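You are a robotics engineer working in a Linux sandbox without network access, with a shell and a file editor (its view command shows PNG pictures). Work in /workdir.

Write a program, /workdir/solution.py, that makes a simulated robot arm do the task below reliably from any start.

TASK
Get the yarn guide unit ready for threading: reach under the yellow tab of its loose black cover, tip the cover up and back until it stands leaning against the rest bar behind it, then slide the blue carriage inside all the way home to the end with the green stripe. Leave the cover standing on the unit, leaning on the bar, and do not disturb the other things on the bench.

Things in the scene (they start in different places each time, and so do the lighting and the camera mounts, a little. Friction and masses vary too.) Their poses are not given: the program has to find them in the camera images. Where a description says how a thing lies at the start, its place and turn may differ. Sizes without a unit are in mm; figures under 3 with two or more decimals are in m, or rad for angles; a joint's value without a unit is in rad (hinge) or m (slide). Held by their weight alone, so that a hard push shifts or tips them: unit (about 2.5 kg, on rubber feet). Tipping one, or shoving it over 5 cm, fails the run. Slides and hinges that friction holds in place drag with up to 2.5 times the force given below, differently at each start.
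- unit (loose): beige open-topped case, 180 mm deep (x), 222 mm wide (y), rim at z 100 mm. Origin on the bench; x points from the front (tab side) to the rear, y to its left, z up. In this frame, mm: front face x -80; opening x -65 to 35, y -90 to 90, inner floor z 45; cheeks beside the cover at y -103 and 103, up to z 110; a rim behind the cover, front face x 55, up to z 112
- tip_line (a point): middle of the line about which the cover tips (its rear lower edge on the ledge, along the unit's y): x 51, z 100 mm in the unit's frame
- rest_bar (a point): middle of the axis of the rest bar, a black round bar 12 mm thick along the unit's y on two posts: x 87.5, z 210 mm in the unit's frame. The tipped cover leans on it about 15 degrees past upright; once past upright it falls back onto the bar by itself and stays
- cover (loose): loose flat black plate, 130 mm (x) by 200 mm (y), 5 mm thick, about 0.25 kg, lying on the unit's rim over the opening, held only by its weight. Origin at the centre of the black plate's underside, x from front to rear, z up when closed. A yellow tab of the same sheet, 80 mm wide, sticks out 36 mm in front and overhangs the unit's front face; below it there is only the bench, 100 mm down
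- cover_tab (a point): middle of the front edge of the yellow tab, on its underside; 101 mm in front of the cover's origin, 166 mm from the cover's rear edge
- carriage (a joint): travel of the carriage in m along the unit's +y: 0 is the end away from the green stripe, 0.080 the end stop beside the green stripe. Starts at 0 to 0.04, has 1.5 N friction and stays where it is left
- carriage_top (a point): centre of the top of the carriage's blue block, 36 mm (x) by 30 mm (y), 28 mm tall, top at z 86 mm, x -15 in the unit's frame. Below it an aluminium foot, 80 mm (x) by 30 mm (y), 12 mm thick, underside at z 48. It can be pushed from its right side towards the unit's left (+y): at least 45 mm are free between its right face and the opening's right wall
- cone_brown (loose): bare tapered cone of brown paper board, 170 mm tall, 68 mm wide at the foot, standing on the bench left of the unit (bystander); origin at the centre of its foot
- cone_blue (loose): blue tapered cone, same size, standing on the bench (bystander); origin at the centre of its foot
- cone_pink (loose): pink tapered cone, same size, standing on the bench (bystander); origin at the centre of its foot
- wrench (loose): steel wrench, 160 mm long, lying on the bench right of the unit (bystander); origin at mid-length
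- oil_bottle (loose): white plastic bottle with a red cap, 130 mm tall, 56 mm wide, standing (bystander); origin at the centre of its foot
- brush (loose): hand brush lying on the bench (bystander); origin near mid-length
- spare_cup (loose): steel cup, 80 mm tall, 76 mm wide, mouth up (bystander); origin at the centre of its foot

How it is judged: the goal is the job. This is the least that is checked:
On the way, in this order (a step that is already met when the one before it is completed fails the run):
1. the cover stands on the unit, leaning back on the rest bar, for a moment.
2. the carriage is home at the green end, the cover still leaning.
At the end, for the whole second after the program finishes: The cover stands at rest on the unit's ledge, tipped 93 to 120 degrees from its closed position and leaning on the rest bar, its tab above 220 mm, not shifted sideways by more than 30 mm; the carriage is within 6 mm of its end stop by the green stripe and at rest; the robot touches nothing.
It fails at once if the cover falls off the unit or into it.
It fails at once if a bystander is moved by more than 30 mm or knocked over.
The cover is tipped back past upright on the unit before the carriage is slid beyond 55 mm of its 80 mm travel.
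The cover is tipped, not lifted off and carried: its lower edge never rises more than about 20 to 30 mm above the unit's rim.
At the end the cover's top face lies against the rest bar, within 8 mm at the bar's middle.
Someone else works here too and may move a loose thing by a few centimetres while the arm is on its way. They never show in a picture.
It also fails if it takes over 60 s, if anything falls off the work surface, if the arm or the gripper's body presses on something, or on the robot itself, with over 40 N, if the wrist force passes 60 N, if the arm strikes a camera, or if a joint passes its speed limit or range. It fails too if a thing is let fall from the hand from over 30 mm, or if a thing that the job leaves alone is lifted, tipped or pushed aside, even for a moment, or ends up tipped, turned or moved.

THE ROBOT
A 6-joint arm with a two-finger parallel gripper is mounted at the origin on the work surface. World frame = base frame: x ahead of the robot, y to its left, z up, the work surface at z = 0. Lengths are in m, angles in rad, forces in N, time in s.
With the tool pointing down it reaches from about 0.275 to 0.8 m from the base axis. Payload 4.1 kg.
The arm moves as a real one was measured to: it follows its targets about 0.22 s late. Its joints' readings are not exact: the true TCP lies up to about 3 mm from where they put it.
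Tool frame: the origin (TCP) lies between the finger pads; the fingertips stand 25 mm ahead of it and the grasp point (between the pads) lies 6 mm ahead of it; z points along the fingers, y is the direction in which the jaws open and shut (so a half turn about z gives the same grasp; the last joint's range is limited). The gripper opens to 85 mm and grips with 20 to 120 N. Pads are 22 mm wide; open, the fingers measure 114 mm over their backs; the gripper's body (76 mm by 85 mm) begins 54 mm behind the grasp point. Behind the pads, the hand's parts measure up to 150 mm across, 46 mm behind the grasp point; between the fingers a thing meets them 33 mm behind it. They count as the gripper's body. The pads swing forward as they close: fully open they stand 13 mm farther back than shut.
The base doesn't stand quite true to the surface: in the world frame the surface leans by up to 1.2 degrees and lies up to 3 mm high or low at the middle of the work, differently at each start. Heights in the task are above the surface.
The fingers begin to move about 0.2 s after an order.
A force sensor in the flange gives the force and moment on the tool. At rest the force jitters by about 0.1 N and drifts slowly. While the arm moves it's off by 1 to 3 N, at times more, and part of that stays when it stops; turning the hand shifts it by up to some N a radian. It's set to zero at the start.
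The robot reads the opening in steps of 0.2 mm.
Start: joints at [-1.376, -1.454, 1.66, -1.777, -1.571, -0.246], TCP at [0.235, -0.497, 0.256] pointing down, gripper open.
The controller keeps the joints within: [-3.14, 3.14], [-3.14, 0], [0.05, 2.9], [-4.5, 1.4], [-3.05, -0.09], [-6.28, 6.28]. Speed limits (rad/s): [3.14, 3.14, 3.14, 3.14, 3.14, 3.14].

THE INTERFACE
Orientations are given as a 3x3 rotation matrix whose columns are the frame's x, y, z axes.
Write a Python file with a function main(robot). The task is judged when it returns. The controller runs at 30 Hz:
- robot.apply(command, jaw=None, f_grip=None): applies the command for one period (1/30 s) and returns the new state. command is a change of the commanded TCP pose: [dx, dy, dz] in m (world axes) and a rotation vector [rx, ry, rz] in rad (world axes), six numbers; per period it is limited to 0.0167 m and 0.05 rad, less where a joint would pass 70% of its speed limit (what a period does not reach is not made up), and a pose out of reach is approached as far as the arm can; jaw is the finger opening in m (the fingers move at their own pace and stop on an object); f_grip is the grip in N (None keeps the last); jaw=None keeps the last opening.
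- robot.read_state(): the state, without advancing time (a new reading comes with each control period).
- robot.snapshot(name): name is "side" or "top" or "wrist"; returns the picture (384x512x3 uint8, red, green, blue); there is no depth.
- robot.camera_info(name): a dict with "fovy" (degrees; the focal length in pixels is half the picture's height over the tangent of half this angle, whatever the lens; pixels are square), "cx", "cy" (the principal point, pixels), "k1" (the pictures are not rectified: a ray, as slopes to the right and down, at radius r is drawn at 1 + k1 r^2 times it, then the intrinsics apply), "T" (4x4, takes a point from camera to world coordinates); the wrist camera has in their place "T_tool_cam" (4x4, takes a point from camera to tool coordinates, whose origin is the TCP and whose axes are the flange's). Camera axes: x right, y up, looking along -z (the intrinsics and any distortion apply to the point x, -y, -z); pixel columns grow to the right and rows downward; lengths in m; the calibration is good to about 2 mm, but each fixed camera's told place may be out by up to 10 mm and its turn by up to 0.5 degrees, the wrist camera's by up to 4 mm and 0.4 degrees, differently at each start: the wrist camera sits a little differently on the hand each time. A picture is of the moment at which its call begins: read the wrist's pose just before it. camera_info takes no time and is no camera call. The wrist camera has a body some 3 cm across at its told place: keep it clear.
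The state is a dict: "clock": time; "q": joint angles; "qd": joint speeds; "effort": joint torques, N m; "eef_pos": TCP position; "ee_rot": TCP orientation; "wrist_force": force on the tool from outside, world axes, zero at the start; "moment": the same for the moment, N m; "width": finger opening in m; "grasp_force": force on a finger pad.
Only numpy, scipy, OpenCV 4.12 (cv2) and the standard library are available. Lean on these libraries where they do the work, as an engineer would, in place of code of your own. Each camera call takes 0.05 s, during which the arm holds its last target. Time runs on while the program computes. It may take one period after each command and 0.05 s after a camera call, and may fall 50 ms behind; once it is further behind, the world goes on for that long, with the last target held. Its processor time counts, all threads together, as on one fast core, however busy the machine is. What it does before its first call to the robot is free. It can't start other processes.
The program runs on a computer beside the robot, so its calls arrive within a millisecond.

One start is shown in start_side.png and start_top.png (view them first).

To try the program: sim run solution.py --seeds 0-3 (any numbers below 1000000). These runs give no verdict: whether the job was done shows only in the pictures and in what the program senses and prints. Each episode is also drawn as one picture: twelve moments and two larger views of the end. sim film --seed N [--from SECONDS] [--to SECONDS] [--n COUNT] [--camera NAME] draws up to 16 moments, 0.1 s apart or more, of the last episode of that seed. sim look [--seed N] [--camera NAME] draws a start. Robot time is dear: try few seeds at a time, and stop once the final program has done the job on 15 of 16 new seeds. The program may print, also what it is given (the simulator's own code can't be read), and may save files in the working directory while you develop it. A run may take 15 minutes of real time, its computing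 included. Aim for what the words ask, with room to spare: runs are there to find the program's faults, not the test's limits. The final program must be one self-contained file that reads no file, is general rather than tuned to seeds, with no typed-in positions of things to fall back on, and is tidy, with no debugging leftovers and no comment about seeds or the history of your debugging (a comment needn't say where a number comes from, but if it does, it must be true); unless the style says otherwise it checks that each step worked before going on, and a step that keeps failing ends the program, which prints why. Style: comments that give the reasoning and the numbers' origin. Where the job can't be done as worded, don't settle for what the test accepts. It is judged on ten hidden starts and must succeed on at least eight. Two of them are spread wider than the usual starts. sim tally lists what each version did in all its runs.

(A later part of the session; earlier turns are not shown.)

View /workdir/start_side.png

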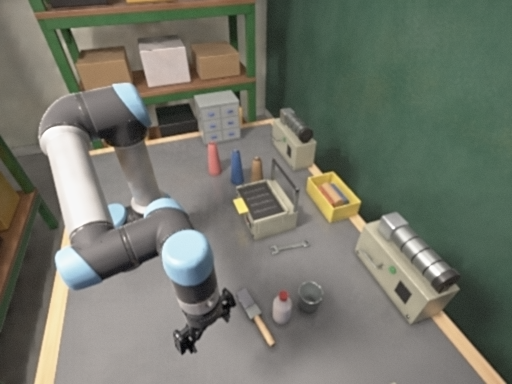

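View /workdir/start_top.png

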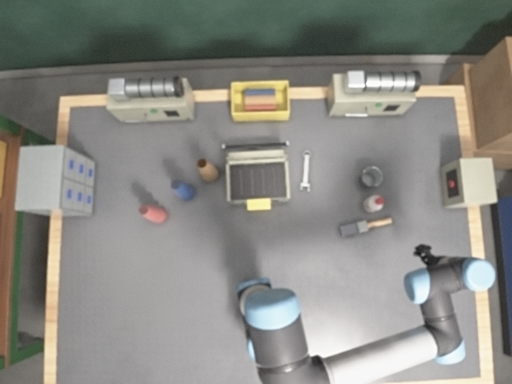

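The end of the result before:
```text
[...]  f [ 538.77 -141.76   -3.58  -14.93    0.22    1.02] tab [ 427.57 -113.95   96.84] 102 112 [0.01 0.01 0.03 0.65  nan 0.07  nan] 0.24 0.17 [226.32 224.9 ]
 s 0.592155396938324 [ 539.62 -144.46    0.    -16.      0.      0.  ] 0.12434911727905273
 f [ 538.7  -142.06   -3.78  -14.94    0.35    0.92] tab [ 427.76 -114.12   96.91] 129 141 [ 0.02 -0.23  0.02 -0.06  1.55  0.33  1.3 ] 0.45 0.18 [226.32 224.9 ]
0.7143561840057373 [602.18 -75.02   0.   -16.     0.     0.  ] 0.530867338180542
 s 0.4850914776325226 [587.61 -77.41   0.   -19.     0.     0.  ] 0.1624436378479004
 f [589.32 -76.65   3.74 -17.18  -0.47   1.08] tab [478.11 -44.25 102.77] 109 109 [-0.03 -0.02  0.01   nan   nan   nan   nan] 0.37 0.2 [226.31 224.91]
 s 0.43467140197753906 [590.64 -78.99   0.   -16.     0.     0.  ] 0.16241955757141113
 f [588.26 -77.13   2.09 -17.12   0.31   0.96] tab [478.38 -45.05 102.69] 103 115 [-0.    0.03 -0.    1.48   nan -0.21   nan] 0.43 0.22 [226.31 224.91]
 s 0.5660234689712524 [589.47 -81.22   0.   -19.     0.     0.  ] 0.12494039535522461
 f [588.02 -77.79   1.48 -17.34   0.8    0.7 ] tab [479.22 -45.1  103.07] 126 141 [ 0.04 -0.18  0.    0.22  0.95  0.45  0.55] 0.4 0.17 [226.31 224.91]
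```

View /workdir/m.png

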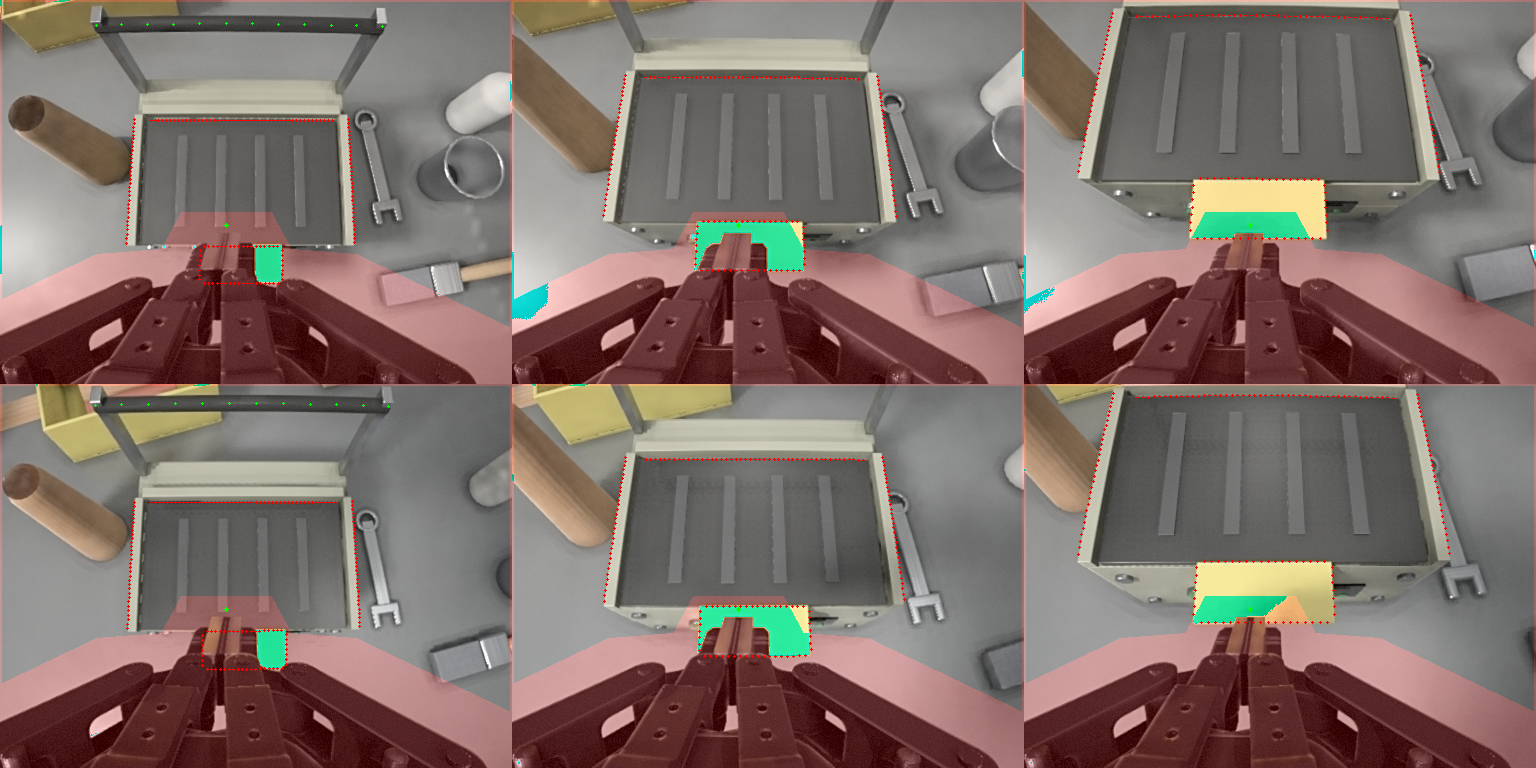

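```bash
cd /workdir; cat vis.py > probe.py; cat >> probe.py <<'E'
import pickle,time
def hand(pitch):
    s,c=np.sin(np.radians(pitch)),np.cos(np.radians(pitch))
    return np.array([[s,0,c],[0,-1,0],[c,0,-s]])
def main(robot):
    np.set_printoptions(precision=2, suppress=True,linewidth=150)
    s=robot.read_state();P=[s['eef_pos'].copy(),s['ee_rot'].copy()]
    log=[]
    def snap(n):
        s=robot.read_state();im=robot.snapshot(n);log.append((n,s,robot.camera_info(n),im));return View(*log[-1])
    def step(tip,R):
        p=tip-.025*R[:,2]
        s=robot.apply(np.r_[p-P[0],Rotation.from_matrix(R@P[1].T).as_rotvec()],jaw=0,f_grip=60);P[:]=p,R;return s
    def move(tip,R,T):
        t0=P[0]+.025*P[1][:,2];R0=P[1];dr=Rotation.from_matrix(R@R0.T).as_rotvec()
        for u in np.linspace(0,1,int(T*30)+1)[1:]:
            u=u*u*(3-2*u);step(t0+(tip-t0)*u,Rotation.from_rotvec(dr*u).as_matrix()@R0)
        for i in range(12): s=robot.apply(np.zeros(6))
        print('  t',round(s['clock'],1),s['wrist_force'],s['q'])
    sc,U=search(snap('top'),(.58,0),350,np.radians(np.arange(-48,49,4)),4.)
    print(sc,U.vector()*[1e3,1e3,1e3,57.3,57.3,57.3])
    pitch=np.clip(np.degrees(np.arccos((np.hypot(*U.world([-115,0,100])[:2])-.27)/.274)),48,62);print(pitch)
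    def go(mm,p,T): move(U.world(mm),U.rot@hand(p),T)
    def look():
        v=snap('wrist')
        sc,Q=search(v,U.origin[:2],70,U.vector()[3]+np.radians(np.arange(-21,22,3)),3.)
        Q,res,found,ok,seen=fit(v,Q,np.vstack(CLOSED))
        print(round(sc,2),Q.vector()*[1e3,1e3,1e3,57.3,57.3,57.3],'tab',Q.world([-115,0,100])*1e3,ok.sum(),seen.sum())
        return Q
    go([-130,0,230],62,3);U=look()
    H=hand(pitch);E=np.array([-115,0,100.])
    go(E-25*H[:,2]-18*H[:,0],pitch,1.5);U=look()
    hook=E+25*H[:,2]-11*H[:,0]
    go(hook-[0,0,7/H[2,0]],pitch,1.2);snap('wrist');snap('side')
    go(hook,pitch,.6);snap('wrist')
    for i,u in enumerate(np.linspace(0,1,181)[1:]):
        th=99*u*u*(3-2*u);p=np.interp(th,[0,25,99],[pitch,pitch,40]);H=hand(p)
        d=np.array([-np.cos(np.radians(th)),0,np.sin(np.radians(th))])
        edge_=np.array([51,0,100])+166*d
        corner=edge_+25*H[:,2] if th<p else edge_-25*d
        s=step(U.world(corner-11*H[:,0]),U.rot@H)
        if i%15==14: print(round(th),s['wrist_force']@U.rot)
        if i%45==44: snap('wrist')
    for i in range(20): robot.apply(np.zeros(6))
    snap('wrist')
    go([-70,0,260],45,1.2);snap('wrist');snap('side');snap('top')
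    go([-80,0,190],62,1.2);snap('wrist')
    go([-60,0,140],68,1.2);snap('wrist')
    go([-25,-62,125],70,1.2);snap('wrist')
    pickle.dump(log,open(f'data/q_{int(time.time()*1000)}.pkl','wb'))
E
sim run probe.py --seeds 1
sim run probe.py --seeds 3
python3 -c "
import pickle,glob,cv2,numpy as np
for k,f in enumerate(sorted(glob.glob('data/q_*'))):
  I=[l[3] for l in pickle.load(open(f,'rb')) if l[0]=='wrist'];I=I[:4]+I[5:]
  cv2.imwrite(f'm{k}.png',np.vstack([np.hstack(I[i:i+3]) for i in range(0,12,3)])[...,::-1])"
```

View /workdir/m0.png

View /workdir/m1.png

```text
seed 1: ran (23.72 s, 0.6 s of it while the program computed)
  peaks (forces smoothed over 0.04 s; joint_speed as a share of its limit): {'wrist_N': 1.97, 'joint_speed': 0.3}
  printed:
    0.7355449199676514 [559.21 195.86   0.    16.     0.     0.  ]
    48.0
      t 3.7 [-0.37  4.22  1.2 ] [-0.03 -1.93  2.28 -2.39 -1.43 -0.28]
    0.73 [561.7  181.76  -0.76  14.95   2.01   0.49] tab [454.28 152.2  103.21] 136 140
      t 5.9 [-1.52  4.    1.91] [-0.15 -1.72  2.69 -3.2  -1.31 -0.31]
    0.61 [562.23 181.68  -1.37  14.85   1.25   0.86] tab [453.59 151.33 101.1 ] 90 106
      t 7.7 [-1.63  3.76  1.94] [-0.1  -1.39  2.64 -3.5  -1.33 -0.27]
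      t 8.8 [-1.37  3.91  1.54] [-0.1  -1.44  2.64 -3.44 -1.33 -0.27]
    2 [-0.25  4.48  0.34]
    7 [-1.16  3.85  1.  ]
    15 [-0.04  3.46  0.3 ]
    26 [-1.21  5.18  0.76]
    37 [-1.87  5.22  1.15]
    50 [-2.49  4.24  2.38]
    62 [-1.79  3.69  2.25]
    73 [-0.31  4.32  1.92]
    84 [-1.51  3.88  1.83]
    92 [-1.59  4.46  1.62]
    97 [-1.99  4.81  1.53]
    99 [-1.52  4.13  1.65]
      t 17.3 [-1.21  3.97  1.67] [-0.08 -1.83  2.32 -2.79 -1.33 -0.24]
      t 19.1 [-0.28  3.83  1.75] [-0.03 -1.72  2.23 -2.53 -1.43 -0.25]
      t 20.7 [-0.01  3.85  1.52] [ 0.01 -1.57  2.18 -2.54 -1.47 -0.23]
      t 22.4 [-0.07  4.7   1.29] [-0.1  -1.45  2.09 -2.51 -1.44 -0.34]
seed 1 drawn, picture: /workdir/pics/film_5_1.png
1 run
seed 3: ran (23.58 s, 0.47 s of it while the program computed)
  peaks (forces smoothed over 0.04 s; joint_speed as a share of its limit): {'wrist_N': 1.57, 'joint_speed': 0.23}
  printed:
    0.7075366973876953 [574.91 -70.53   0.     4.     0.     0.  ]
    48.0
      t 3.6 [-1.65 -0.36 -0.65] [-0.69 -1.97  2.28 -2.25 -1.24 -0.7 ]
    0.65 [571.52 -62.67   1.48   2.15   0.23   1.1 ] tab [457.08 -68.89 101.93] 121 132
      t 5.7 [-0.43 -0.22 -0.16] [-0.86 -1.83  2.74 -2.97 -1.01 -0.75]
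    0.68 [570.89 -63.31   0.43   2.22  -0.2    1.  ] tab [455.7  -69.52 100.02] 95 106
      t 7.4 [-1.27  0.29 -0.57] [-0.75 -1.45  2.7  -3.38 -1.06 -0.64]
      t 8.5 [-1.09 -0.14 -2.25] [-0.75 -1.5   2.69 -3.32 -1.06 -0.64]
    2 [-1.11  0.71 -2.49]
    7 [-1.46 -0.05 -1.89]
    15 [-1.45  0.46 -2.72]
    26 [-2.17  0.11 -2.57]
    37 [-1.49  0.65 -2.32]
    50 [-2.65  0.1  -0.51]
    62 [-3.03 -0.07 -0.17]
    73 [-1.92  0.67 -0.39]
    84 [-1.66  0.28 -0.64]
    92 [-1.68 -0.46 -0.53]
    97 [-1.25 -0.04 -0.89]
    99 [-1.76  0.54 -0.34]
      t 17.1 [-0.62  0.22 -0.56] [-0.7  -1.92  2.37 -2.65 -1.07 -0.56]
      t 18.9 [-1.14  0.08 -0.3 ] [-0.59 -1.79  2.28 -2.47 -1.28 -0.56]
      t 20.5 [-1.56  0.28 -0.36] [-0.51 -1.62  2.24 -2.51 -1.36 -0.51]
      t 22.1 [-1.24  0.19 -0.51] [-0.58 -1.47  2.11 -2.49 -1.36 -0.58]
seed 3 drawn, picture: /workdir/pics/film_6_3.png
1 run
```

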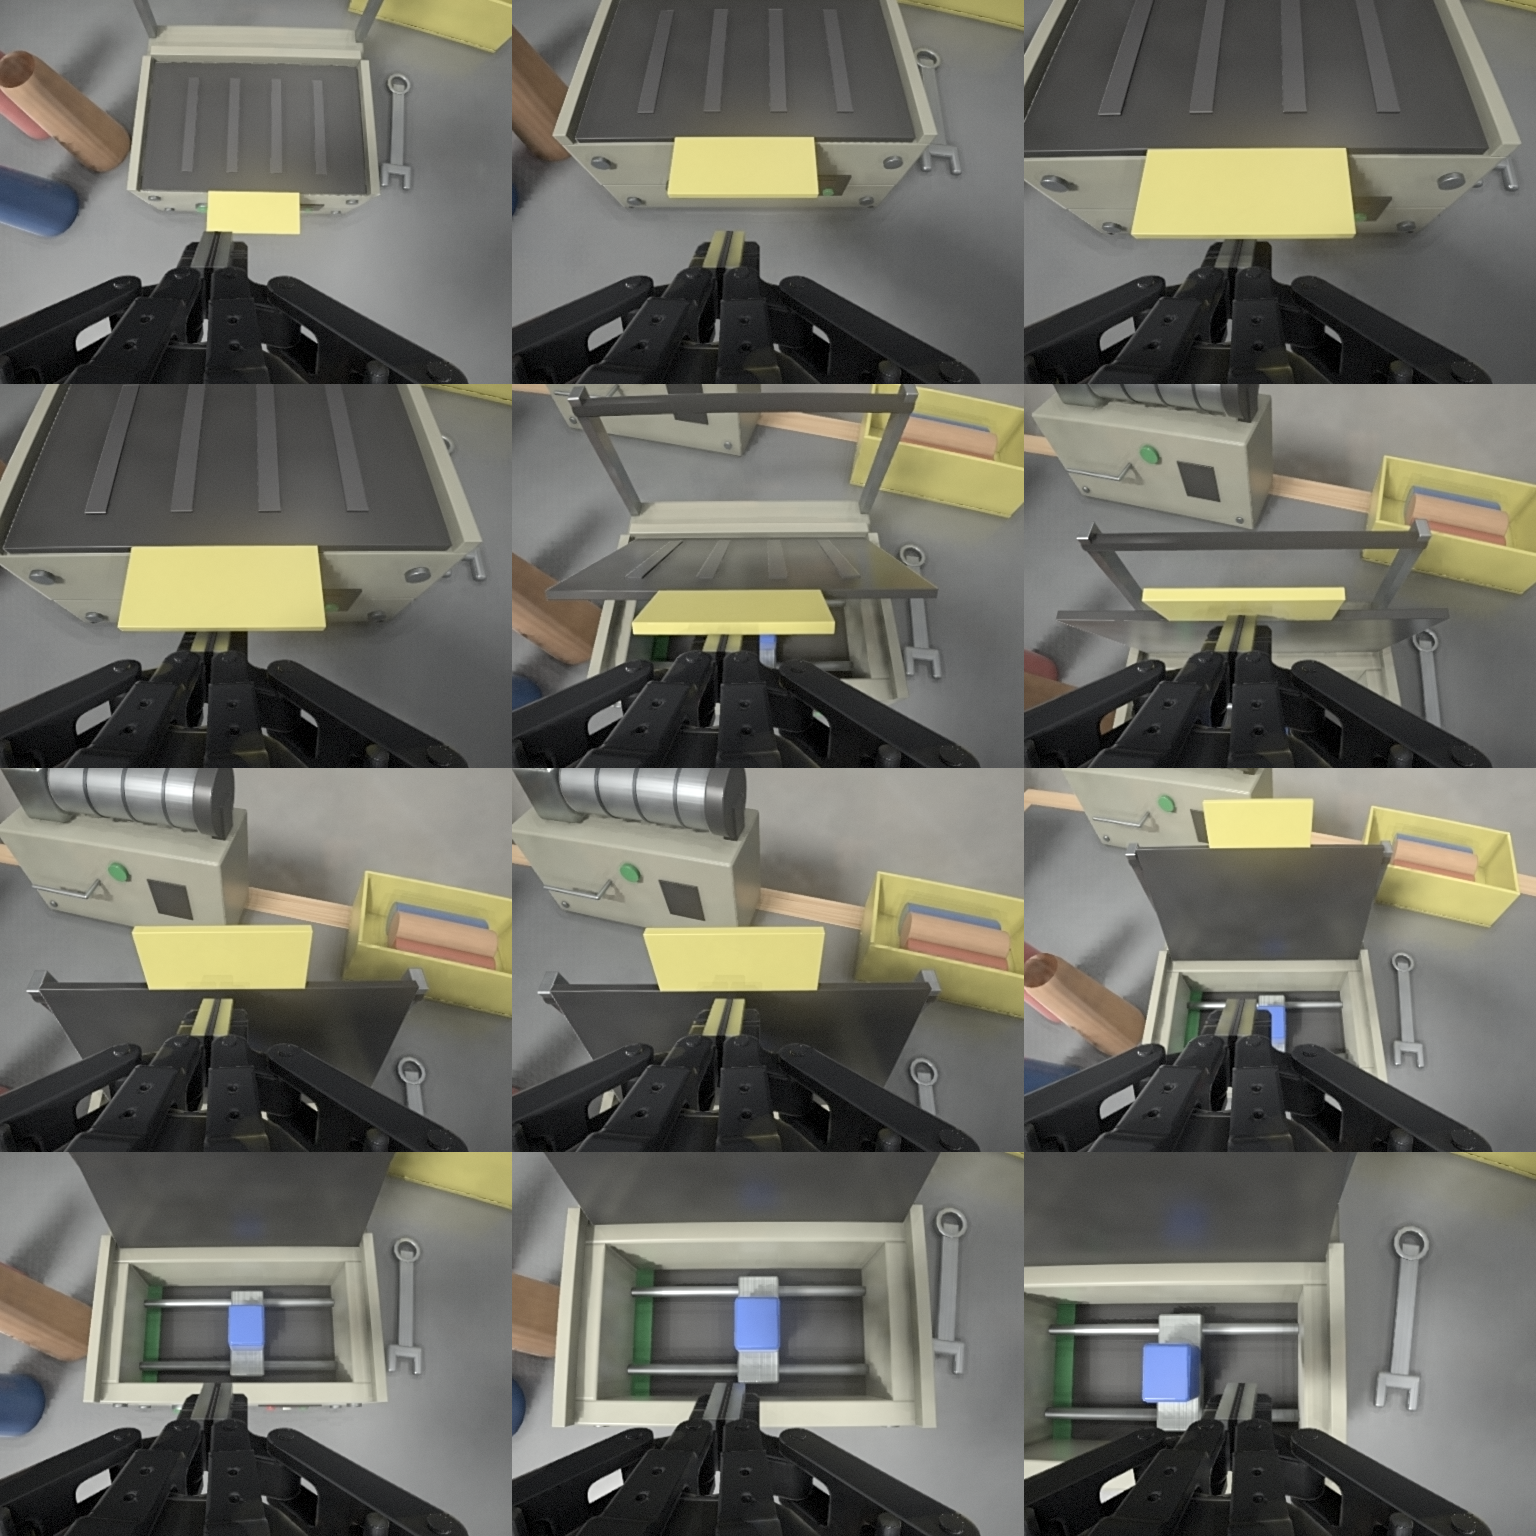

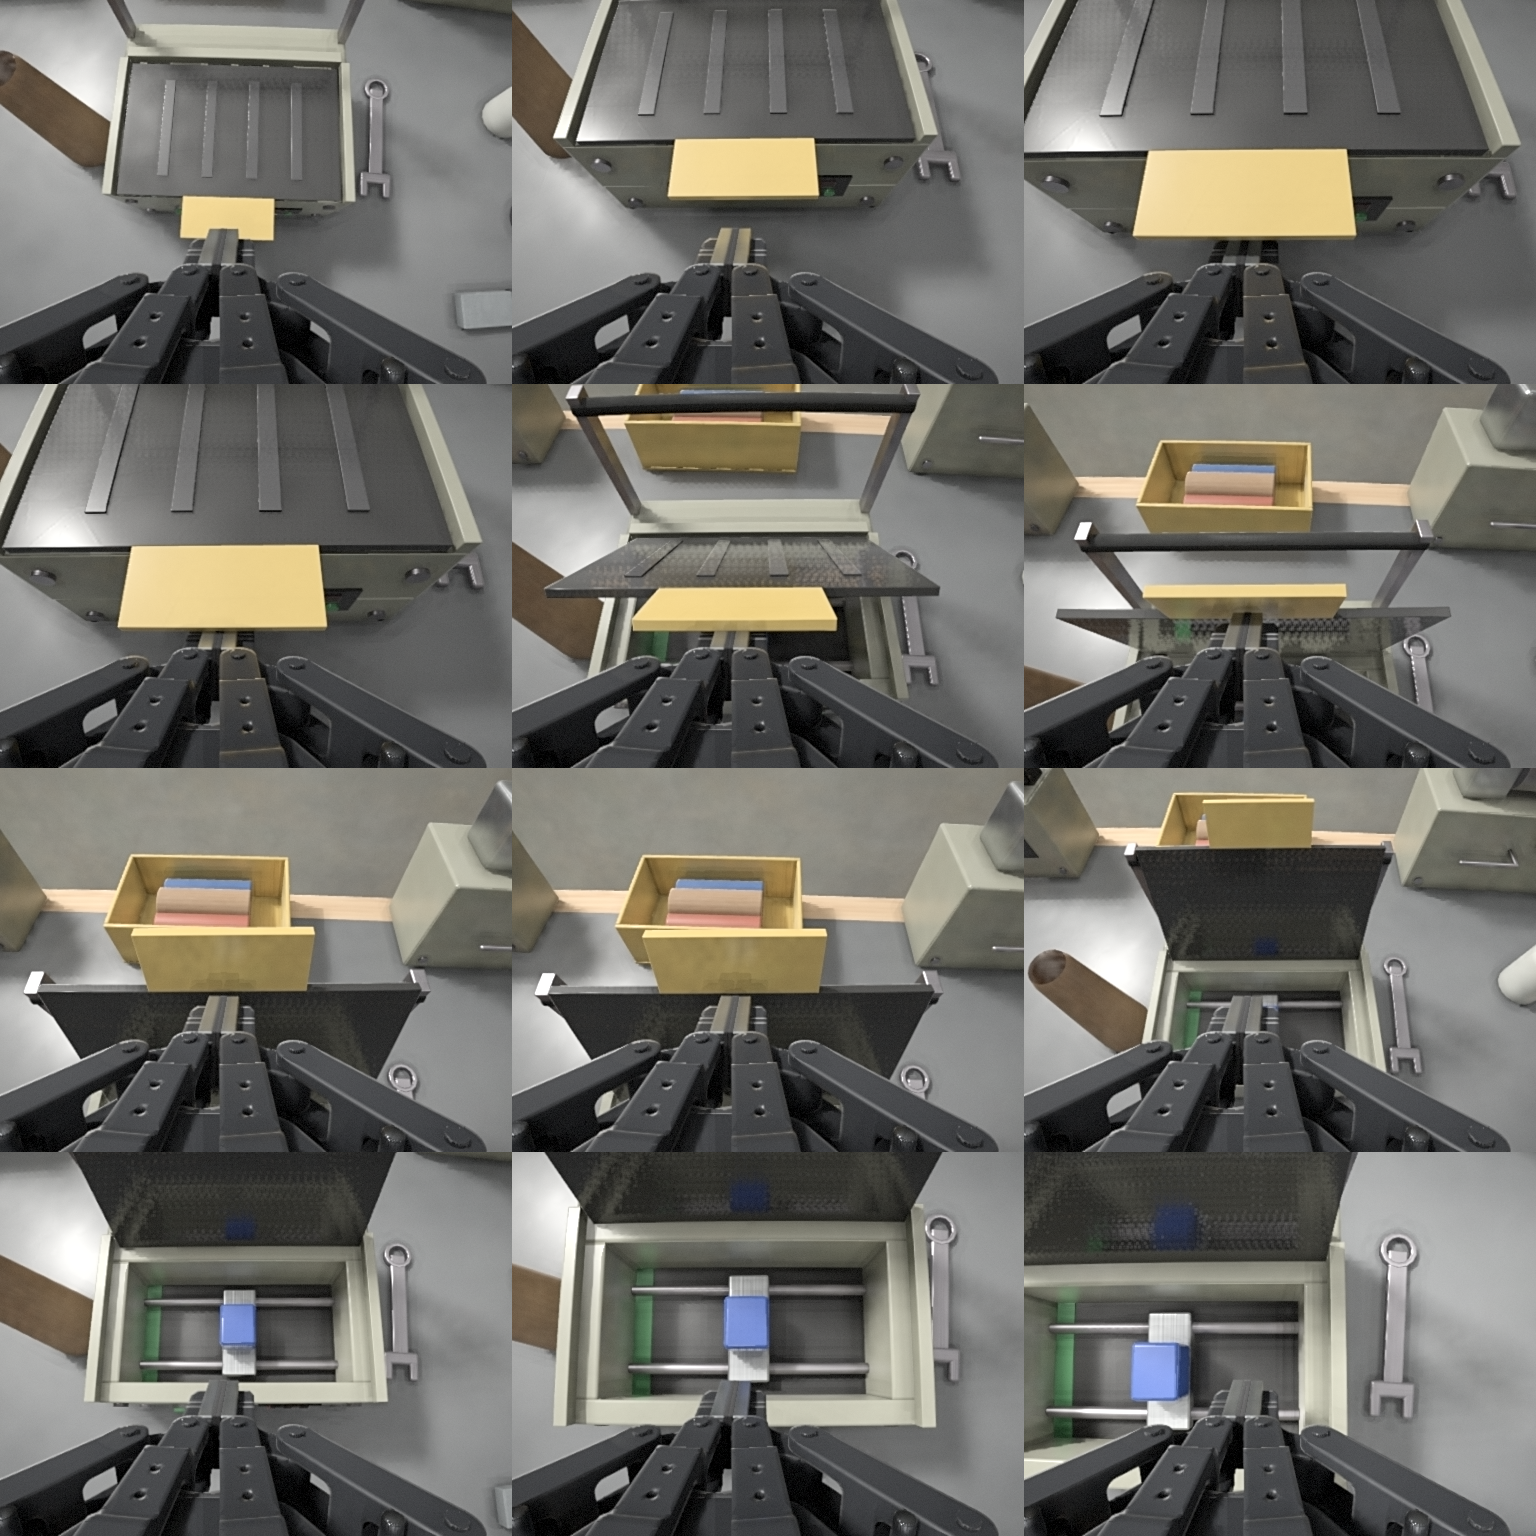

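```bash
cd /workdir; cat > solution.py <<'E'
"""Open the yarn guide unit and slide its carriage home.

The top camera finds the unit roughly, and the wrist camera then measures it
by fitting its edges. The shut fingers, slanted forward, reach under the tab
and follow the cover's arc until it falls back on the rest bar. They then go
down beside the carriage and push it until the end stop is felt. Each result
is checked in a new picture.

Points in the unit's frame are in mm and the angles of hand and cover are in
degrees; world points are in m. Sizes are those of the task sheet unless a
comment says otherwise.
"""
from types import SimpleNamespace

import cv2
import numpy as np
from scipy.ndimage import gaussian_filter1d, map_coordinates
from scipy.optimize import least_squares
from scipy.spatial.transform import Rotation

MM = 1e-3
RATE = 30                               # control periods a second
TRIES = 3                               # for each step, before giving up

# The hand.
TIP_AHEAD = 25                          # fingertips ahead of the TCP
PAD_HALF_WIDTH = 11
FINGERS_HALF_THICK = 14.5               # (114 over the backs - 85 open) / 2
BUMP = 12                               # N: well above the sensor's 3 N error, half the unit's weight

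# The unit, in its own frame.
HINGE = np.array([51., 0, 100])
TAB_EDGE = np.array([-115., 0, 100])
PLATE_LENGTH, COVER_LENGTH, COVER_THICK = 130, 166, 5
BAR, BAR_RADIUS = np.array([87.5, 0, 210]), 6
RIGHT_WALL = -90
BLOCK_X, BLOCK_HALF_WIDTH = -15, 15
BLOCK_HOME = 50


class Failure(Exception):
    """A step cannot be done; the message says why."""


# ---------------------------------------------------------------- geometry

class Pose:
    """The unit's frame in the world: x, y, z, yaw, pitch, roll."""

    def __init__(self, values):
        self.values = np.array(values, float)
        self.origin, self.yaw = self.values[:3], self.values[3]
        self.rot = Rotation.from_euler("ZYX", self.values[3:]).as_matrix()

    def world(self, points):
        return np.asarray(points) * MM @ self.rot.T + self.origin


def hand_axes(pitch):
    """Tool axes in the unit's frame: fingers rearward and `pitch` below level, camera on top."""
    s, c = np.sin(np.radians(pitch)), np.cos(np.radians(pitch))
    return np.array([[s, 0, c], [0, -1, 0], [c, 0, -s]])


def cover_axes(angle):
    """Axes, in the unit's frame, of the cover tipped by `angle`."""
    return Rotation.from_euler("y", angle, degrees=True).as_matrix()


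def edge(start, end, yellower):
    """Points every 4 mm along a straight edge, each with two neighbours that give
    its direction and its yellower side. Shape: (points, 3 roles, xyz)."""
    run = np.subtract(end, start)
    length = np.linalg.norm(run)
    points = np.linspace(start, end, int(length / 4))
    return np.stack([points, points + run / length, points + yellower], axis=1)


# Edges where yellow or beige meets grey or black, seen from above the unit's
# front. They stop a few mm short of the corners, where the picture's blur bends them.
CHEEKS = [edge((-76, s * 111, 110), (50, s * 111, 110), (0, -s, 0)) for s in (-1, 1)]
SHUT_EDGES = np.vstack([
    *CHEEKS,
    edge((51, -95, 105), (51, 95, 105), (1, 0, 0)),             # cover's rear edge
    edge((-79, -36, 105), (-79, 36, 105), (-1, 0, 0)),          # tab's root
    edge((-115, -36, 100), (-115, 36, 100), (1, 0, 0)),         # tab's front
    *[edge((-111, s * 40, 105), (-83, s * 40, 105), (0, -s, 0)) for s in (-1, 1)]])
OPEN_EDGES = np.vstack([
    *CHEEKS,
    edge((-65, -70, 100), (-65, 70, 100), (-1, 0, 0)),          # opening's front edge
    edge((35, -85, 45), (35, 65, 45), (1, 0, 0))])              # foot of the rear wall
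# The standing cover's underside, measured from its lower edge. The tab's
# outline is left out: a yellow bin may be behind it.
COVER_EDGES = np.vstack([
    edge((0, -85, 0), (0, 85, 0), (1, 0, 0)),
    edge((-PLATE_LENGTH, -36, 0), (-PLATE_LENGTH, 36, 0), (-1, 0, 0))])


def shut_plan(x, y):
    """Yellowness of the shut unit from above: beige cheeks and rear rim, yellow tab."""
    case = (x > -80) & (abs(y) < 111) & ((abs(y) > 100) | (x > 51))
    tab = (x > -115) & (x < -79) & (abs(y) < 40)
    return case + 2. * tab


def open_plan(x, y):
    """Yellowness of the open unit: a beige frame round the floor. The walls'
    inner faces show too, so the floor looks smaller than the opening."""
    case = (x > -80) & (x < 47) & (abs(y) < 111)
    floor = (x > -65) & (x < 15) & (abs(y) < 72)
    return 1. * (case & ~floor)


# ------------------------------------------------------------------ vision

class View:
    """A picture with the camera model that goes with it."""

    # Right half of the shut fingers' outline in the wrist picture, in pixels from
    # the fingertips; read off pictures, with room for the camera's mounting error.
    FINGERS = np.array([(0, -6), (40, -6), (58, 35), (120, 40), (320, 125), (320, 300)])

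    def __init__(self, name, state, info, image, mount_error=0.):
        self.focal = image.shape[0] / 2 / np.tan(np.radians(info["fovy"]) / 2)
        self.centre, self.k1 = np.array([info["cx"], info["cy"]]), info["k1"]
        lab = cv2.cvtColor(image.astype(np.float32) / 255, cv2.COLOR_RGB2Lab)
        # Lab's blue-to-yellow axis tells the unit from the grey bench in shadow and glare alike.
        self.light, self.yellow = lab[..., 0], lab[..., 2]
        self.clear = np.ones(image.shape[:2], np.uint8)
        if name == "wrist":
            mount = np.asarray(info["T_tool_cam"])
            self.tool = lambda mm: np.asarray(mm) * MM @ state["ee_rot"].T + state["eef_pos"]
            self.rot = state["ee_rot"] @ mount[:3, :3]
            self.pos = self.tool(mount[:3, 3] / MM + [0, mount_error, 0])
            tips = self.project(self.tool([PAD_HALF_WIDTH, 0, TIP_AHEAD]))
            outline = np.vstack([self.FINGERS, self.FINGERS[::-1] * [-1, 1]])
            cv2.fillPoly(self.clear, [np.int32(tips + outline)], 0)
        else:
            mount = np.asarray(info["T"])
            self.rot, self.pos = mount[:3, :3], mount[:3, 3]

    def project(self, points):
        cam = (points - self.pos) @ self.rot
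        slope = cam[..., :2] * [1, -1] / np.maximum(-cam[..., 2:], MM)
        # Capped so that the lens model cannot fold far-off rays back into the picture.
        r2 = np.minimum((slope ** 2).sum(-1, keepdims=True), 1.5)
        return self.centre + self.focal * slope * (1 + self.k1 * r2)

    @staticmethod
    def sample(channel, pixels, order=1):
        return map_coordinates(channel, [pixels[..., 1], pixels[..., 0]], order=order)

    def sees(self, pixels):
        """Whether pixels are in the picture and not behind the fingers."""
        return self.sample(self.clear, pixels, order=0) > 0


def measure_mount_error(view):
    """How far (mm along tool y) the wrist camera sits from its told place,
    from where the black seam between the shut pads shows."""
    shifts = np.arange(-7, 7.01, .2)    # 4 mm and 0.4 degrees of error, with a margin

    def lightness(offset):
        y, z = np.meshgrid(offset - shifts, np.arange(-5, 18), indexing="ij")
        points = np.dstack([np.full_like(y, PAD_HALF_WIDTH), y, z])
        return view.sample(view.light, view.project(view.tool(points))).mean(axis=1)

    seam = np.mean([lightness(offset) for offset in (-.8, 0, .8)], axis=0)
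    contrast = np.minimum(lightness(-3), lightness(3)) - seam
    return shifts[contrast.argmax()] if contrast.max() > 2 else 0.


def search(view, plan, around, reach, turn, cell):
    """Best match of a plan of the unit within `reach` mm and `turn` degrees of a
    pose, in the picture flattened to the cover's height. Returns (pose, correlation)."""
    def grid(margin):
        return np.meshgrid(np.arange(-135 - margin, 80 + margin, cell, dtype=float),
                           np.arange(-130 - margin, 130 + margin, cell, dtype=float), indexing="ij")

    template = plan(*grid(0)).astype(np.float32)
    x, y = grid(reach)
    points = np.dstack([x, y, np.full_like(x, 105)])
    matches = []
    for yaw in around.yaw + np.radians(np.arange(-turn, turn + 1, 4)):
        frame = Pose([*around.origin, yaw, 0, 0])
        pixels = view.project(frame.world(points))
        flat, seen = view.sample(view.yellow, pixels), view.sees(pixels)
        # Beige is some 12 Lab units above the bench; the cap at twice that matches the plans.
        flat = np.clip(flat - np.percentile(flat[seen], 30), 0, 24) * seen
        scores = cv2.matchTemplate(flat.astype(np.float32), template, cv2.TM_CCOEFF_NORMED)
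        _, score, _, (col, row) = cv2.minMaxLoc(scores)
        origin = frame.world([row * cell - reach, col * cell - reach, 0])
        matches.append((Pose([*origin, yaw, 0, 0]), score))
    return max(matches, key=lambda match: match[1])


def find_edges(view, edges, span):
    """Look `span` pixels to both sides of predicted edge points (world) for the
    steepest rise in yellowness. Returns pixels, normals and the masks found, seen."""
    point, ahead, beside = view.project(edges).transpose(1, 0, 2)
    along = (ahead - point) / np.linalg.norm(ahead - point, axis=1, keepdims=True)
    normal = along[:, ::-1] * [1, -1]
    normal *= np.sign(((beside - point) * normal).sum(axis=1, keepdims=True))
    fine, pad = 4, 3                    # samples a pixel; pixels of run-out for the filter
    steps = np.arange(-(span + pad) * fine, (span + pad) * fine + 1) / fine
    lines = point[:, None] + steps[:, None] * normal[:, None]
    profile = np.mean([view.sample(view.yellow, lines + k * along[:, None]) for k in (-2, 0, 2)], axis=0)
    inner = slice(pad * fine, -pad * fine)
    rise = fine * gaussian_filter1d(profile, fine, axis=1, order=1)[:, inner]
    peak = rise.argmax(axis=1)
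    seen = view.sees(lines).all(axis=1)
    found = seen & (rise.max(axis=1) > .5) & (peak > 0) & (peak < rise.shape[1] - 1)
    return point + steps[inner][peak, None] * normal, normal, found, seen


def fit_edges(view, model, guess, slack):
    """Fit model(values) -> edge points in the world to the picture. A value that
    strays from the guess by its `slack` costs as much as one point a pixel off.
    Returns the values, or None if the edges in view do not bear them out."""
    values = guess = np.array(guess, float)
    for span in (14, 7, 4):
        pixels, normal, found, seen = find_edges(view, model(values), span)

        def misses(v):
            return ((view.project(model(v)[:, 0]) - pixels) * normal).sum(axis=1)[found]

        values = least_squares(lambda v: np.r_[misses(v), (v - guess) / slack], values,
                               loss="soft_l1", f_scale=.5, x_scale=slack, max_nfev=25).x
    agree = (abs(misses(values)) < 1.5).sum()
    return values if agree >= max(25, .6 * seen.sum()) else None


def fit_unit(view, edges, guess):
    """The unit's pose near a guess, or None. Tilt is held close to level, as the bench is."""
    slack = np.array([.01, .01, .005, .05, .003, .003])
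    values = fit_edges(view, lambda v: Pose(v).world(edges), [*guess.values[:4], 0, 0], slack)
    return None if values is None else Pose(values)


def locate_unit(view, is_open, around):
    """The unit's pose in a wrist picture, or None. The search is wide enough
    for the top camera's error and for someone having moved the unit."""
    plan, edges = (open_plan, OPEN_EDGES) if is_open else (shut_plan, SHUT_EDGES)
    guess, score = search(view, plan, around, reach=75, turn=20, cell=3)
    return fit_unit(view, edges, guess) if score > .35 else None


def measure_cover(view, unit):
    """The standing cover's angle and its gap to the rest bar, or None if it is not standing."""
    def model(v):
        foot, angle = v
        return unit.world(COVER_EDGES @ cover_axes(angle).T + [foot, 0, HINGE[2]])

    def contrast(angle):
        """Yellow above the tab's root less yellow below it."""
        root = model([HINGE[0], angle])[-10:]
        step = 3 * (root[:, 2] - root[:, 0])
        above, below = (view.sample(view.yellow, view.project(root[:, 0] + s * step)) for s in (1, -1))
        return np.median(above - abs(below))

    angle = max(range(80, 122), key=contrast)
    if contrast(angle) < 12:
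        return None
    values = fit_edges(view, model, [HINGE[0], angle], np.array([10, 5]))
    if values is None:
        return None
    foot, angle = values
    gap = (BAR - [foot, 0, HINGE[2]]) @ cover_axes(angle)[:, 2] - COVER_THICK - BAR_RADIUS
    return SimpleNamespace(foot=foot, angle=angle, gap=gap)


def measure_block(view, unit):
    """The y of the blue block's middle: where its outline covers the blue pixels best."""
    blue = view.yellow < -15

    def overlap(y):
        corners = [(BLOCK_X + dx, y + dy, z) for dx in (-18, 18)
                   for dy in (-BLOCK_HALF_WIDTH, BLOCK_HALF_WIDTH) for z in (60, 86)]
        hull = cv2.convexHull(np.int32(view.project(unit.world(corners)) * 16))
        outline = cv2.fillConvexPoly(np.zeros(blue.shape, np.uint8), hull, 1, shift=4)
        return blue[outline > 0].mean()

    ys = np.arange(-45., 70)
    scores = np.array([overlap(y) for y in ys])
    if scores.max() < .6:
        raise Failure("the blue carriage is not to be seen in the unit")
    # The middle of the peak, which is flat when the blue patch is a little off size.
    return np.average(ys, weights=np.maximum(scores - .85 * scores.max(), 0))


# ------------------------------------------------------------------ motion

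class Arm:
    """Moves the shut fingertips along paths and keeps count of the commanded pose."""

    def __init__(self, robot):
        self.robot = robot
        self.mount_error = 0.
        self.state = robot.read_state()
        self.tip, self.rot = self.measured()

    def measured(self):
        rot = self.state["ee_rot"]
        return self.state["eef_pos"] + TIP_AHEAD * MM * rot[:, 2], rot

    def look(self, name="wrist"):
        state = self.robot.read_state()
        image = self.robot.snapshot(name)
        return View(name, state, self.robot.camera_info(name), image, self.mount_error)

    def command(self, tip, rot):
        shift = tip - self.tip - TIP_AHEAD * MM * (rot[:, 2] - self.rot[:, 2])
        turn = Rotation.from_matrix(rot @ self.rot.T).as_rotvec()
        self.state = self.robot.apply(np.r_[shift, turn], jaw=0., f_grip=60)
        self.tip, self.rot = tip, rot

    def follow(self, path, seconds, limit, settle=.4, ease=True):
        """Run path(0..1) -> (tip, rot), then wait for the lagging arm. Returns
        False, with the target drawn back to where the arm is, if the force changes by `limit`."""
        rest = self.state["wrist_force"].copy()
        share = np.linspace(0, 1, int(seconds * RATE) + 2)[1:]
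        if ease:
            share = share ** 2 * (3 - 2 * share)
        for u in np.r_[share, np.ones(int(settle * RATE))]:
            self.command(*path(u))
            if np.linalg.norm(self.state["wrist_force"] - rest) > limit:
                tip, rot = self.measured()
                for point in np.linspace(self.tip, tip, int(np.linalg.norm(tip - self.tip) / .012) + 2)[1:]:
                    self.command(point, self.rot)
                return False
        return True

    def line(self, tip, rot, speed, limit=BUMP, settle=.4, ease=True):
        """Straight move at a mean `speed` (m/s), turning at 0.6 rad/s at most on average."""
        tip0, rot0 = self.tip, self.rot
        turn = Rotation.from_matrix(rot @ rot0.T).as_rotvec()
        seconds = max(np.linalg.norm(tip - tip0) / speed, np.linalg.norm(turn) / .6, .3)

        def path(u):
            return tip0 + u * (tip - tip0), Rotation.from_rotvec(u * turn).as_matrix() @ rot0

        return self.follow(path, seconds, limit, settle, ease)

    def travel(self, tip, rot, speed=.2):
        """Straight move through free space, which must arrive."""
        for _ in range(TRIES):
            if not self.line(tip, rot, speed, limit=2 * BUMP):
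                raise Failure("the hand ran into something")
            if np.linalg.norm(self.measured()[0] - tip) < 3 * MM:
                return
            # The controller drops what it cannot do in a period: count afresh from rest.
            self.line(self.tip, self.rot, speed)
            self.tip, self.rot = self.measured()
        raise Failure("the arm cannot reach a pose that it needs")


# ---------------------------------------------------------------- the job

class Job:
    def __init__(self, robot):
        self.arm = Arm(robot)
        self.unit = None

    def at(self, tip, pitch):
        """World pose for fingertips at a point of the unit's frame."""
        return self.unit.world(tip), self.unit.rot @ hand_axes(pitch)

    def adopt(self, unit):
        """Take a new estimate of the unit's pose; returns how far (mm) it moves the tab."""
        shift = np.linalg.norm(unit.world(TAB_EDGE) - self.unit.world(TAB_EDGE)) / MM
        self.unit = unit
        return shift

    def look_from(self, tip, pitch, is_open, tolerance):
        """Go to a viewpoint and measure the unit, again if it has turned out to
        be more than `tolerance` mm from where it was thought. Returns the view."""
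        for _ in range(TRIES + 1):
            self.arm.travel(*self.at(tip, pitch))
            view = self.arm.look()
            unit = locate_unit(view, is_open, self.unit)
            if unit is not None and self.adopt(unit) < tolerance:
                return view
        raise Failure("the wrist camera gets no steady fix on the unit")

    def find_unit(self):
        # Everything within the arm's reach ahead of it, with the tab side towards the robot.
        workspace = Pose([.55, 0, 0, 0, 0, 0])
        for _ in range(TRIES):
            self.unit, score = search(self.arm.look("top"), shut_plan, workspace,
                                      reach=400, turn=60, cell=4)
            if score > .5:
                return
        raise Failure("the top camera does not show the unit")

    def hook_pitch(self):
        """A flat hand reaches furthest under the tab, but it also draws the wrist
        (274 mm behind the fingertips) towards the base. Keeping the wrist 0.29 m
        out keeps the elbow off its limit and the wrist off the upper arm."""
        room = np.linalg.norm(self.unit.world(TAB_EDGE)[:2]) - .29
        return np.clip(np.degrees(np.arccos(np.clip(room / .274, 0, 1))), 50, 63)

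    def reach_under_tab(self):
        """Slide the fingers under the tab. Returns the hand's pitch, or None, with
        the fingers drawn out again, if the tab is no longer where it was seen."""
        self.arm.travel(*self.at((-130, 0, 230), 62))
        self.arm.mount_error += measure_mount_error(self.arm.look())
        self.look_from((-130, 0, 230), 62, is_open=False, tolerance=40)

        # The pads' upper side passes 7 mm clear of the tab's edge: more than the camera's error.
        pitch = self.hook_pitch()
        up, _, forward = hand_axes(pitch).T
        under = hook_point(0, pitch) - [0, 0, 7 / up[2]]
        before = under - 45 * forward
        # The last look is from just high enough to clear the cover should the unit have been moved.
        self.look_from(before + [0, 0, 25], pitch, is_open=False, tolerance=4)
        self.arm.line(*self.at(before, pitch), speed=.06, settle=.1)
        if self.arm.line(*self.at(under, pitch), speed=.05):
            unit = fit_unit(self.arm.look(), SHUT_EDGES, self.unit)
            if unit is not None and np.linalg.norm(unit.world(TAB_EDGE) - self.unit.world(TAB_EDGE)) < 4 * MM:
                return pitch
        self.arm.travel(*self.at(before, pitch), speed=.06)
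        return None

    def swing_cover(self, start_pitch):
        """Carry the tab along its arc to 99 degrees. That is well past the balance
        point yet 13 mm short of the bar: a push above the bar once the cover
        touches it would kick the cover's foot out."""
        def path(u):
            angle = 99 * u
            # The hand flattens as it rises, so that it pushes more squarely.
            pitch = np.interp(angle, [25, 99], [start_pitch, 40])
            return self.at(hook_point(angle, pitch), pitch)

        # Meeting the tab straight from below cannot wedge the cover against the rear rim.
        if not (self.arm.line(*path(0), speed=.03, settle=.1) and self.arm.follow(path, 5.5, BUMP, settle=.7)):
            print("the cover resisted; backing off")
            self.arm.travel(self.arm.tip - .04 * self.arm.rot[:, 2], self.arm.rot, speed=.02)

    def inspect_cover(self):
        """Measure the cover from a viewpoint that shows both it and the unit; None if not standing."""
        self.arm.travel(*self.at((-105, 0, 290), 53))
        view = self.arm.look()
        unit = locate_unit(view, True, self.unit)
        cover = None if unit is None else measure_cover(view, unit)
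        if cover is not None:
            self.unit = unit
        return cover

    def nudge_cover(self, cover):
        """Push a cover that stands short of the bar on to it, below the bar so that its foot stays put."""
        pitch = 40
        corner = PAD_HALF_WIDTH * hand_axes(pitch)[:, 0]
        touch = [cover.foot, 0, HINGE[2]] - 95 * cover_axes(cover.angle)[:, 0] - corner
        self.arm.travel(*self.at(touch - [20, 0, 0], pitch))
        self.arm.line(*self.at(touch + [.8 * cover.gap, 0, 0], pitch), speed=.015, limit=6)

    def open_cover(self):
        cover = None
        for _ in range(TRIES + 1):
            if cover is None:
                pitch = self.reach_under_tab()
                if pitch is None:
                    print("the tab was not where it had been seen; looking again")
                    continue
                self.swing_cover(pitch)
            else:
                self.nudge_cover(cover)
            cover = self.inspect_cover()
            if is_leaning(cover):
                return
            print("the cover is not on the bar yet")
        raise Failure("the cover does not come to lean on the rest bar")

    def inspect_carriage(self):
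        view = self.look_from((-65, 0, 150), 66, is_open=True, tolerance=15)
        return measure_block(view, self.unit)

    def push_carriage(self, block):
        """Put the fingers down on the block's right and push it to the end stop."""
        # The slant keeps the wrist camera 6 cm from the standing cover. The tips
        # go 18 mm down the block's side and pass between its two rails.
        pitch, x, z = 70, BLOCK_X + 3, 68
        lift = -50 * hand_axes(pitch)[:, 2]
        face = block - BLOCK_HALF_WIDTH
        start = np.array([x, face - min(FINGERS_HALF_THICK + 10, (face - RIGHT_WALL) / 2), z])
        home = BLOCK_HOME - BLOCK_HALF_WIDTH - FINGERS_HALF_THICK

        self.arm.travel(*self.at(start + lift, pitch), speed=.12)
        if self.arm.line(*self.at(start, pitch), speed=.04):
            # The arm lags, so the last stretch is a creep: the stop is felt before
            # the unit can be shoved. 7 N is well above the carriage's drag (3.75 N at most).
            rest = self.arm.state["wrist_force"].copy()
            if self.arm.line(*self.at((x, max(home - 6, start[1]), z), pitch), speed=.035):
                self.arm.line(*self.at((x, home + 6, z), pitch), speed=.005, limit=5, ease=False)
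            self.arm.travel(self.arm.tip - 6 * MM * self.unit.rot[:, 1], self.arm.rot, speed=.03)
        self.arm.travel(self.arm.tip + self.unit.rot @ lift * MM, self.arm.rot, speed=.08)

    def send_carriage_home(self):
        block = self.inspect_carriage()
        for _ in range(TRIES):
            self.push_carriage(block)
            block = self.inspect_carriage()
            if block > BLOCK_HOME - 3:  # half of the 6 mm allowed
                return block
        raise Failure(f"the carriage stays {BLOCK_HOME - block:.0f} mm short of its end stop")

    def run(self):
        self.find_unit()
        self.open_cover()
        block = self.send_carriage_home()
        cover = self.inspect_cover()
        if not is_leaning(cover):
            raise Failure("the cover no longer leans on the rest bar")
        print(f"done: cover at {cover.angle:.0f} degrees and {cover.gap:.1f} mm from the bar, "
              f"carriage {BLOCK_HOME - block:.1f} mm from home")


def hook_point(angle, pitch):
    """Where the fingertips must be to hold the cover at `angle`.

    They reach 25 mm past the tab's edge. While the fingers are steeper than the
    cover, that edge rests on the pads' side; after that the tips' upper corner
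    bears on the underside.
    """
    up, _, forward = hand_axes(pitch).T
    rearward = cover_axes(angle)[:, 0]
    tab_edge = HINGE - COVER_LENGTH * rearward
    return tab_edge + 25 * (forward if angle < pitch else rearward) - PAD_HALF_WIDTH * up


def is_leaning(cover):
    """On the bar to within half of the 8 mm allowed, at an angle that the job allows."""
    return cover is not None and abs(cover.gap) < 4 and 93 < cover.angle < 120


def main(robot):
    try:
        Job(robot).run()
    except Failure as failure:
        print(f"stopped: {failure}")
E
cat > t2.py <<'E'
from solution import *
import pickle,glob,time
np.set_printoptions(precision=1,suppress=True,linewidth=150)
S=[1e3,1e3,1e3,57.3,57.3,57.3]
for f in sorted(glob.glob('data/[pq]_*')):
    L=pickle.load(open(f,'rb'));t=time.time()
    U,sc=search(View(*L[0]),shut_plan,Pose([.55,0,0,0,0,0]),400,60,4);print(f,U.values*S,sc,time.time()-t)
    W=[l for l in L if l[0]=='wrist']
    print(' mount',np.array([measure_mount_error(View(*l)) for l in W]))
    m=measure_mount_error(View(*W[0]))
    for i,l in enumerate(W):
        v=View(*l,m)
        if i<3:
            g,sc=search(v,shut_plan,U,75,20,3);U=locate_unit(v,False,U);print(' shut',i,round(sc,2),U.values*S,U.world(TAB_EDGE)*1e3,'open?',round(search(v,open_plan,U,75,20,3)[1],2),locate_unit(v,True,U), measure_cover(v,U))
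        if i>=9:
            g,sc=search(v,open_plan,U,75,20,3);Q=locate_unit(v,True,U);t=time.time()
            print(' open',i,round(sc,2),g.values*S,Q and Q.values*S,Q and (measure_cover(v,Q) if i==9 else measure_block(v,Q)),round(time.time()-t,2))
E
python3 t2.py
```

```text
data/p_1799218942413.pkl [ 553.  -139.7    0.   -12.     0.     0. ] 0.7106404304504395 0.8123023509979248
 mount [-0.4 -0.4  0.2]
 shut 0 0.46 [ 537.5 -142.1   -2.3  -15.1   -0.     0.1] [ 426.4 -112.2   97.7] open? 0.52 None None
 shut 1 0.46 [ 539.  -141.5   -3.6  -14.9    0.1    0.9] [ 427.7 -113.5   96.7] open? 0.43 None None
 shut 2 0.68 [ 538.8 -141.7   -3.7  -15.     0.3    0.9] [ 427.8 -113.6   96.9] open? 0.32 None None
data/p_1799218943427.pkl [602.7 -77.5   0.  -16.    0.    0. ] 0.7150946259498596 0.7436738014221191
 mount [-0.8 -1.  -0.8]
 shut 0 0.47 [588.7 -76.9   3.5 -17.4  -0.    0.1] [478.8 -42.7 103.4] open? 0.45 None None
 shut 1 0.47 [588.6 -76.4   2.3 -17.1   0.1   0.9] [478.4 -44.1 102.5] open? 0.34 None None
 shut 2 0.61 [588.3 -77.    1.6 -17.3   0.8   0.7] [479.4 -44.3 103.1] open? 0.37 None None
data/q_1799219146198.pkl [560.8 194.5   0.   16.    0.    0. ] 0.7345704436302185 0.845264196395874
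 mount [3.2 3.  3.  3.  3.  3.2 3.  3.  3.  3.  3.2 3.2 3.2]
 shut 0 0.76 [563.2 178.5  -0.9  14.9   1.7   0.3] [455.1 149.2 102.4] open? 0.3 None None
 shut 1 0.58 [565.5 178.8  -1.1  14.9   0.6   0.3] [455.6 149.  100.1] open? 0.28 None None
 shut 2 0.63 [564.  178.8  -1.7  15.1   1.3   0.6] [455.4 148.4 100.9] open? 0.23 None None
 open 9 0.61 [567.7 176.7  -1.7  15.1   0.    0. ] [563.7 179.2  -0.4  15.1   0.    0. ] namespace(foot=np.float64(49.79374839636441), angle=np.float64(104.18794428207906), gap=np.float64(-1.4052780285826536)) 0.04
 open 10 0.71 [567.1 167.3  -1.7  15.1   0.    0. ] [564.2 178.7  -0.9  14.9   1.5   0. ] -8.132143226569237 0.05
 open 11 0.66 [567.7 176.7  -1.7  15.1   0.    0. ] [564.6 178.8  -1.2  14.9   1.4   0. ] -8.42208107169566 0.05
 open 12 0.51 [582.7 145.8  -1.7  11.1   0.    0. ] None None 0.0
data/q_1799219189739.pkl [575.  -70.4   0.    4.    0.    0. ] 0.7068808674812317 0.7624757289886475
 mount [-7.   0.6  0.6  0.4  0.6  0.6  0.6 -7.  -7.  -6.8 -7.  -7.  -7. ]
 shut 0 0.73 [571.2 -56.1   1.6   2.1   0.1   0.7] [456.5 -61.6 101.7] open? 0.39 None None
 shut 1 0.67 [571.2 -56.4   0.4   2.4  -0.1   0.7] [456.1 -62.4 100.1] open? 0.28 None None
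 shut 2 0.69 [571.5 -56.5   0.4   2.2  -0.2   1. ] [456.2 -62.7  99.9] open? 0.21 None None
 open 9 0.52 [571.9 -65.5   0.4   2.2   0.    0. ] [571.5 -56.    1.3   2.4   0.    0. ] namespace(foot=np.float64(49.07070945518147), angle=np.float64(102.90710543701846), gap=np.float64(1.8875071649229564)) 0.03
 open 10 0.68 [571.8 -62.5   0.4   2.2   0.    0. ] [572.4 -56.7   1.2   2.1  -0.    0. ] -1.0916323740318072 0.04
 open 11 0.65 [574.6 -59.4   0.4   2.2   0.    0. ] [573.  -57.9  -1.    1.6   1.2  -0. ] -0.026557958650768047 0.04
 open 12 0.46 [581.9 -92.1   0.4   2.2   0.    0. ] None None 0.0
```

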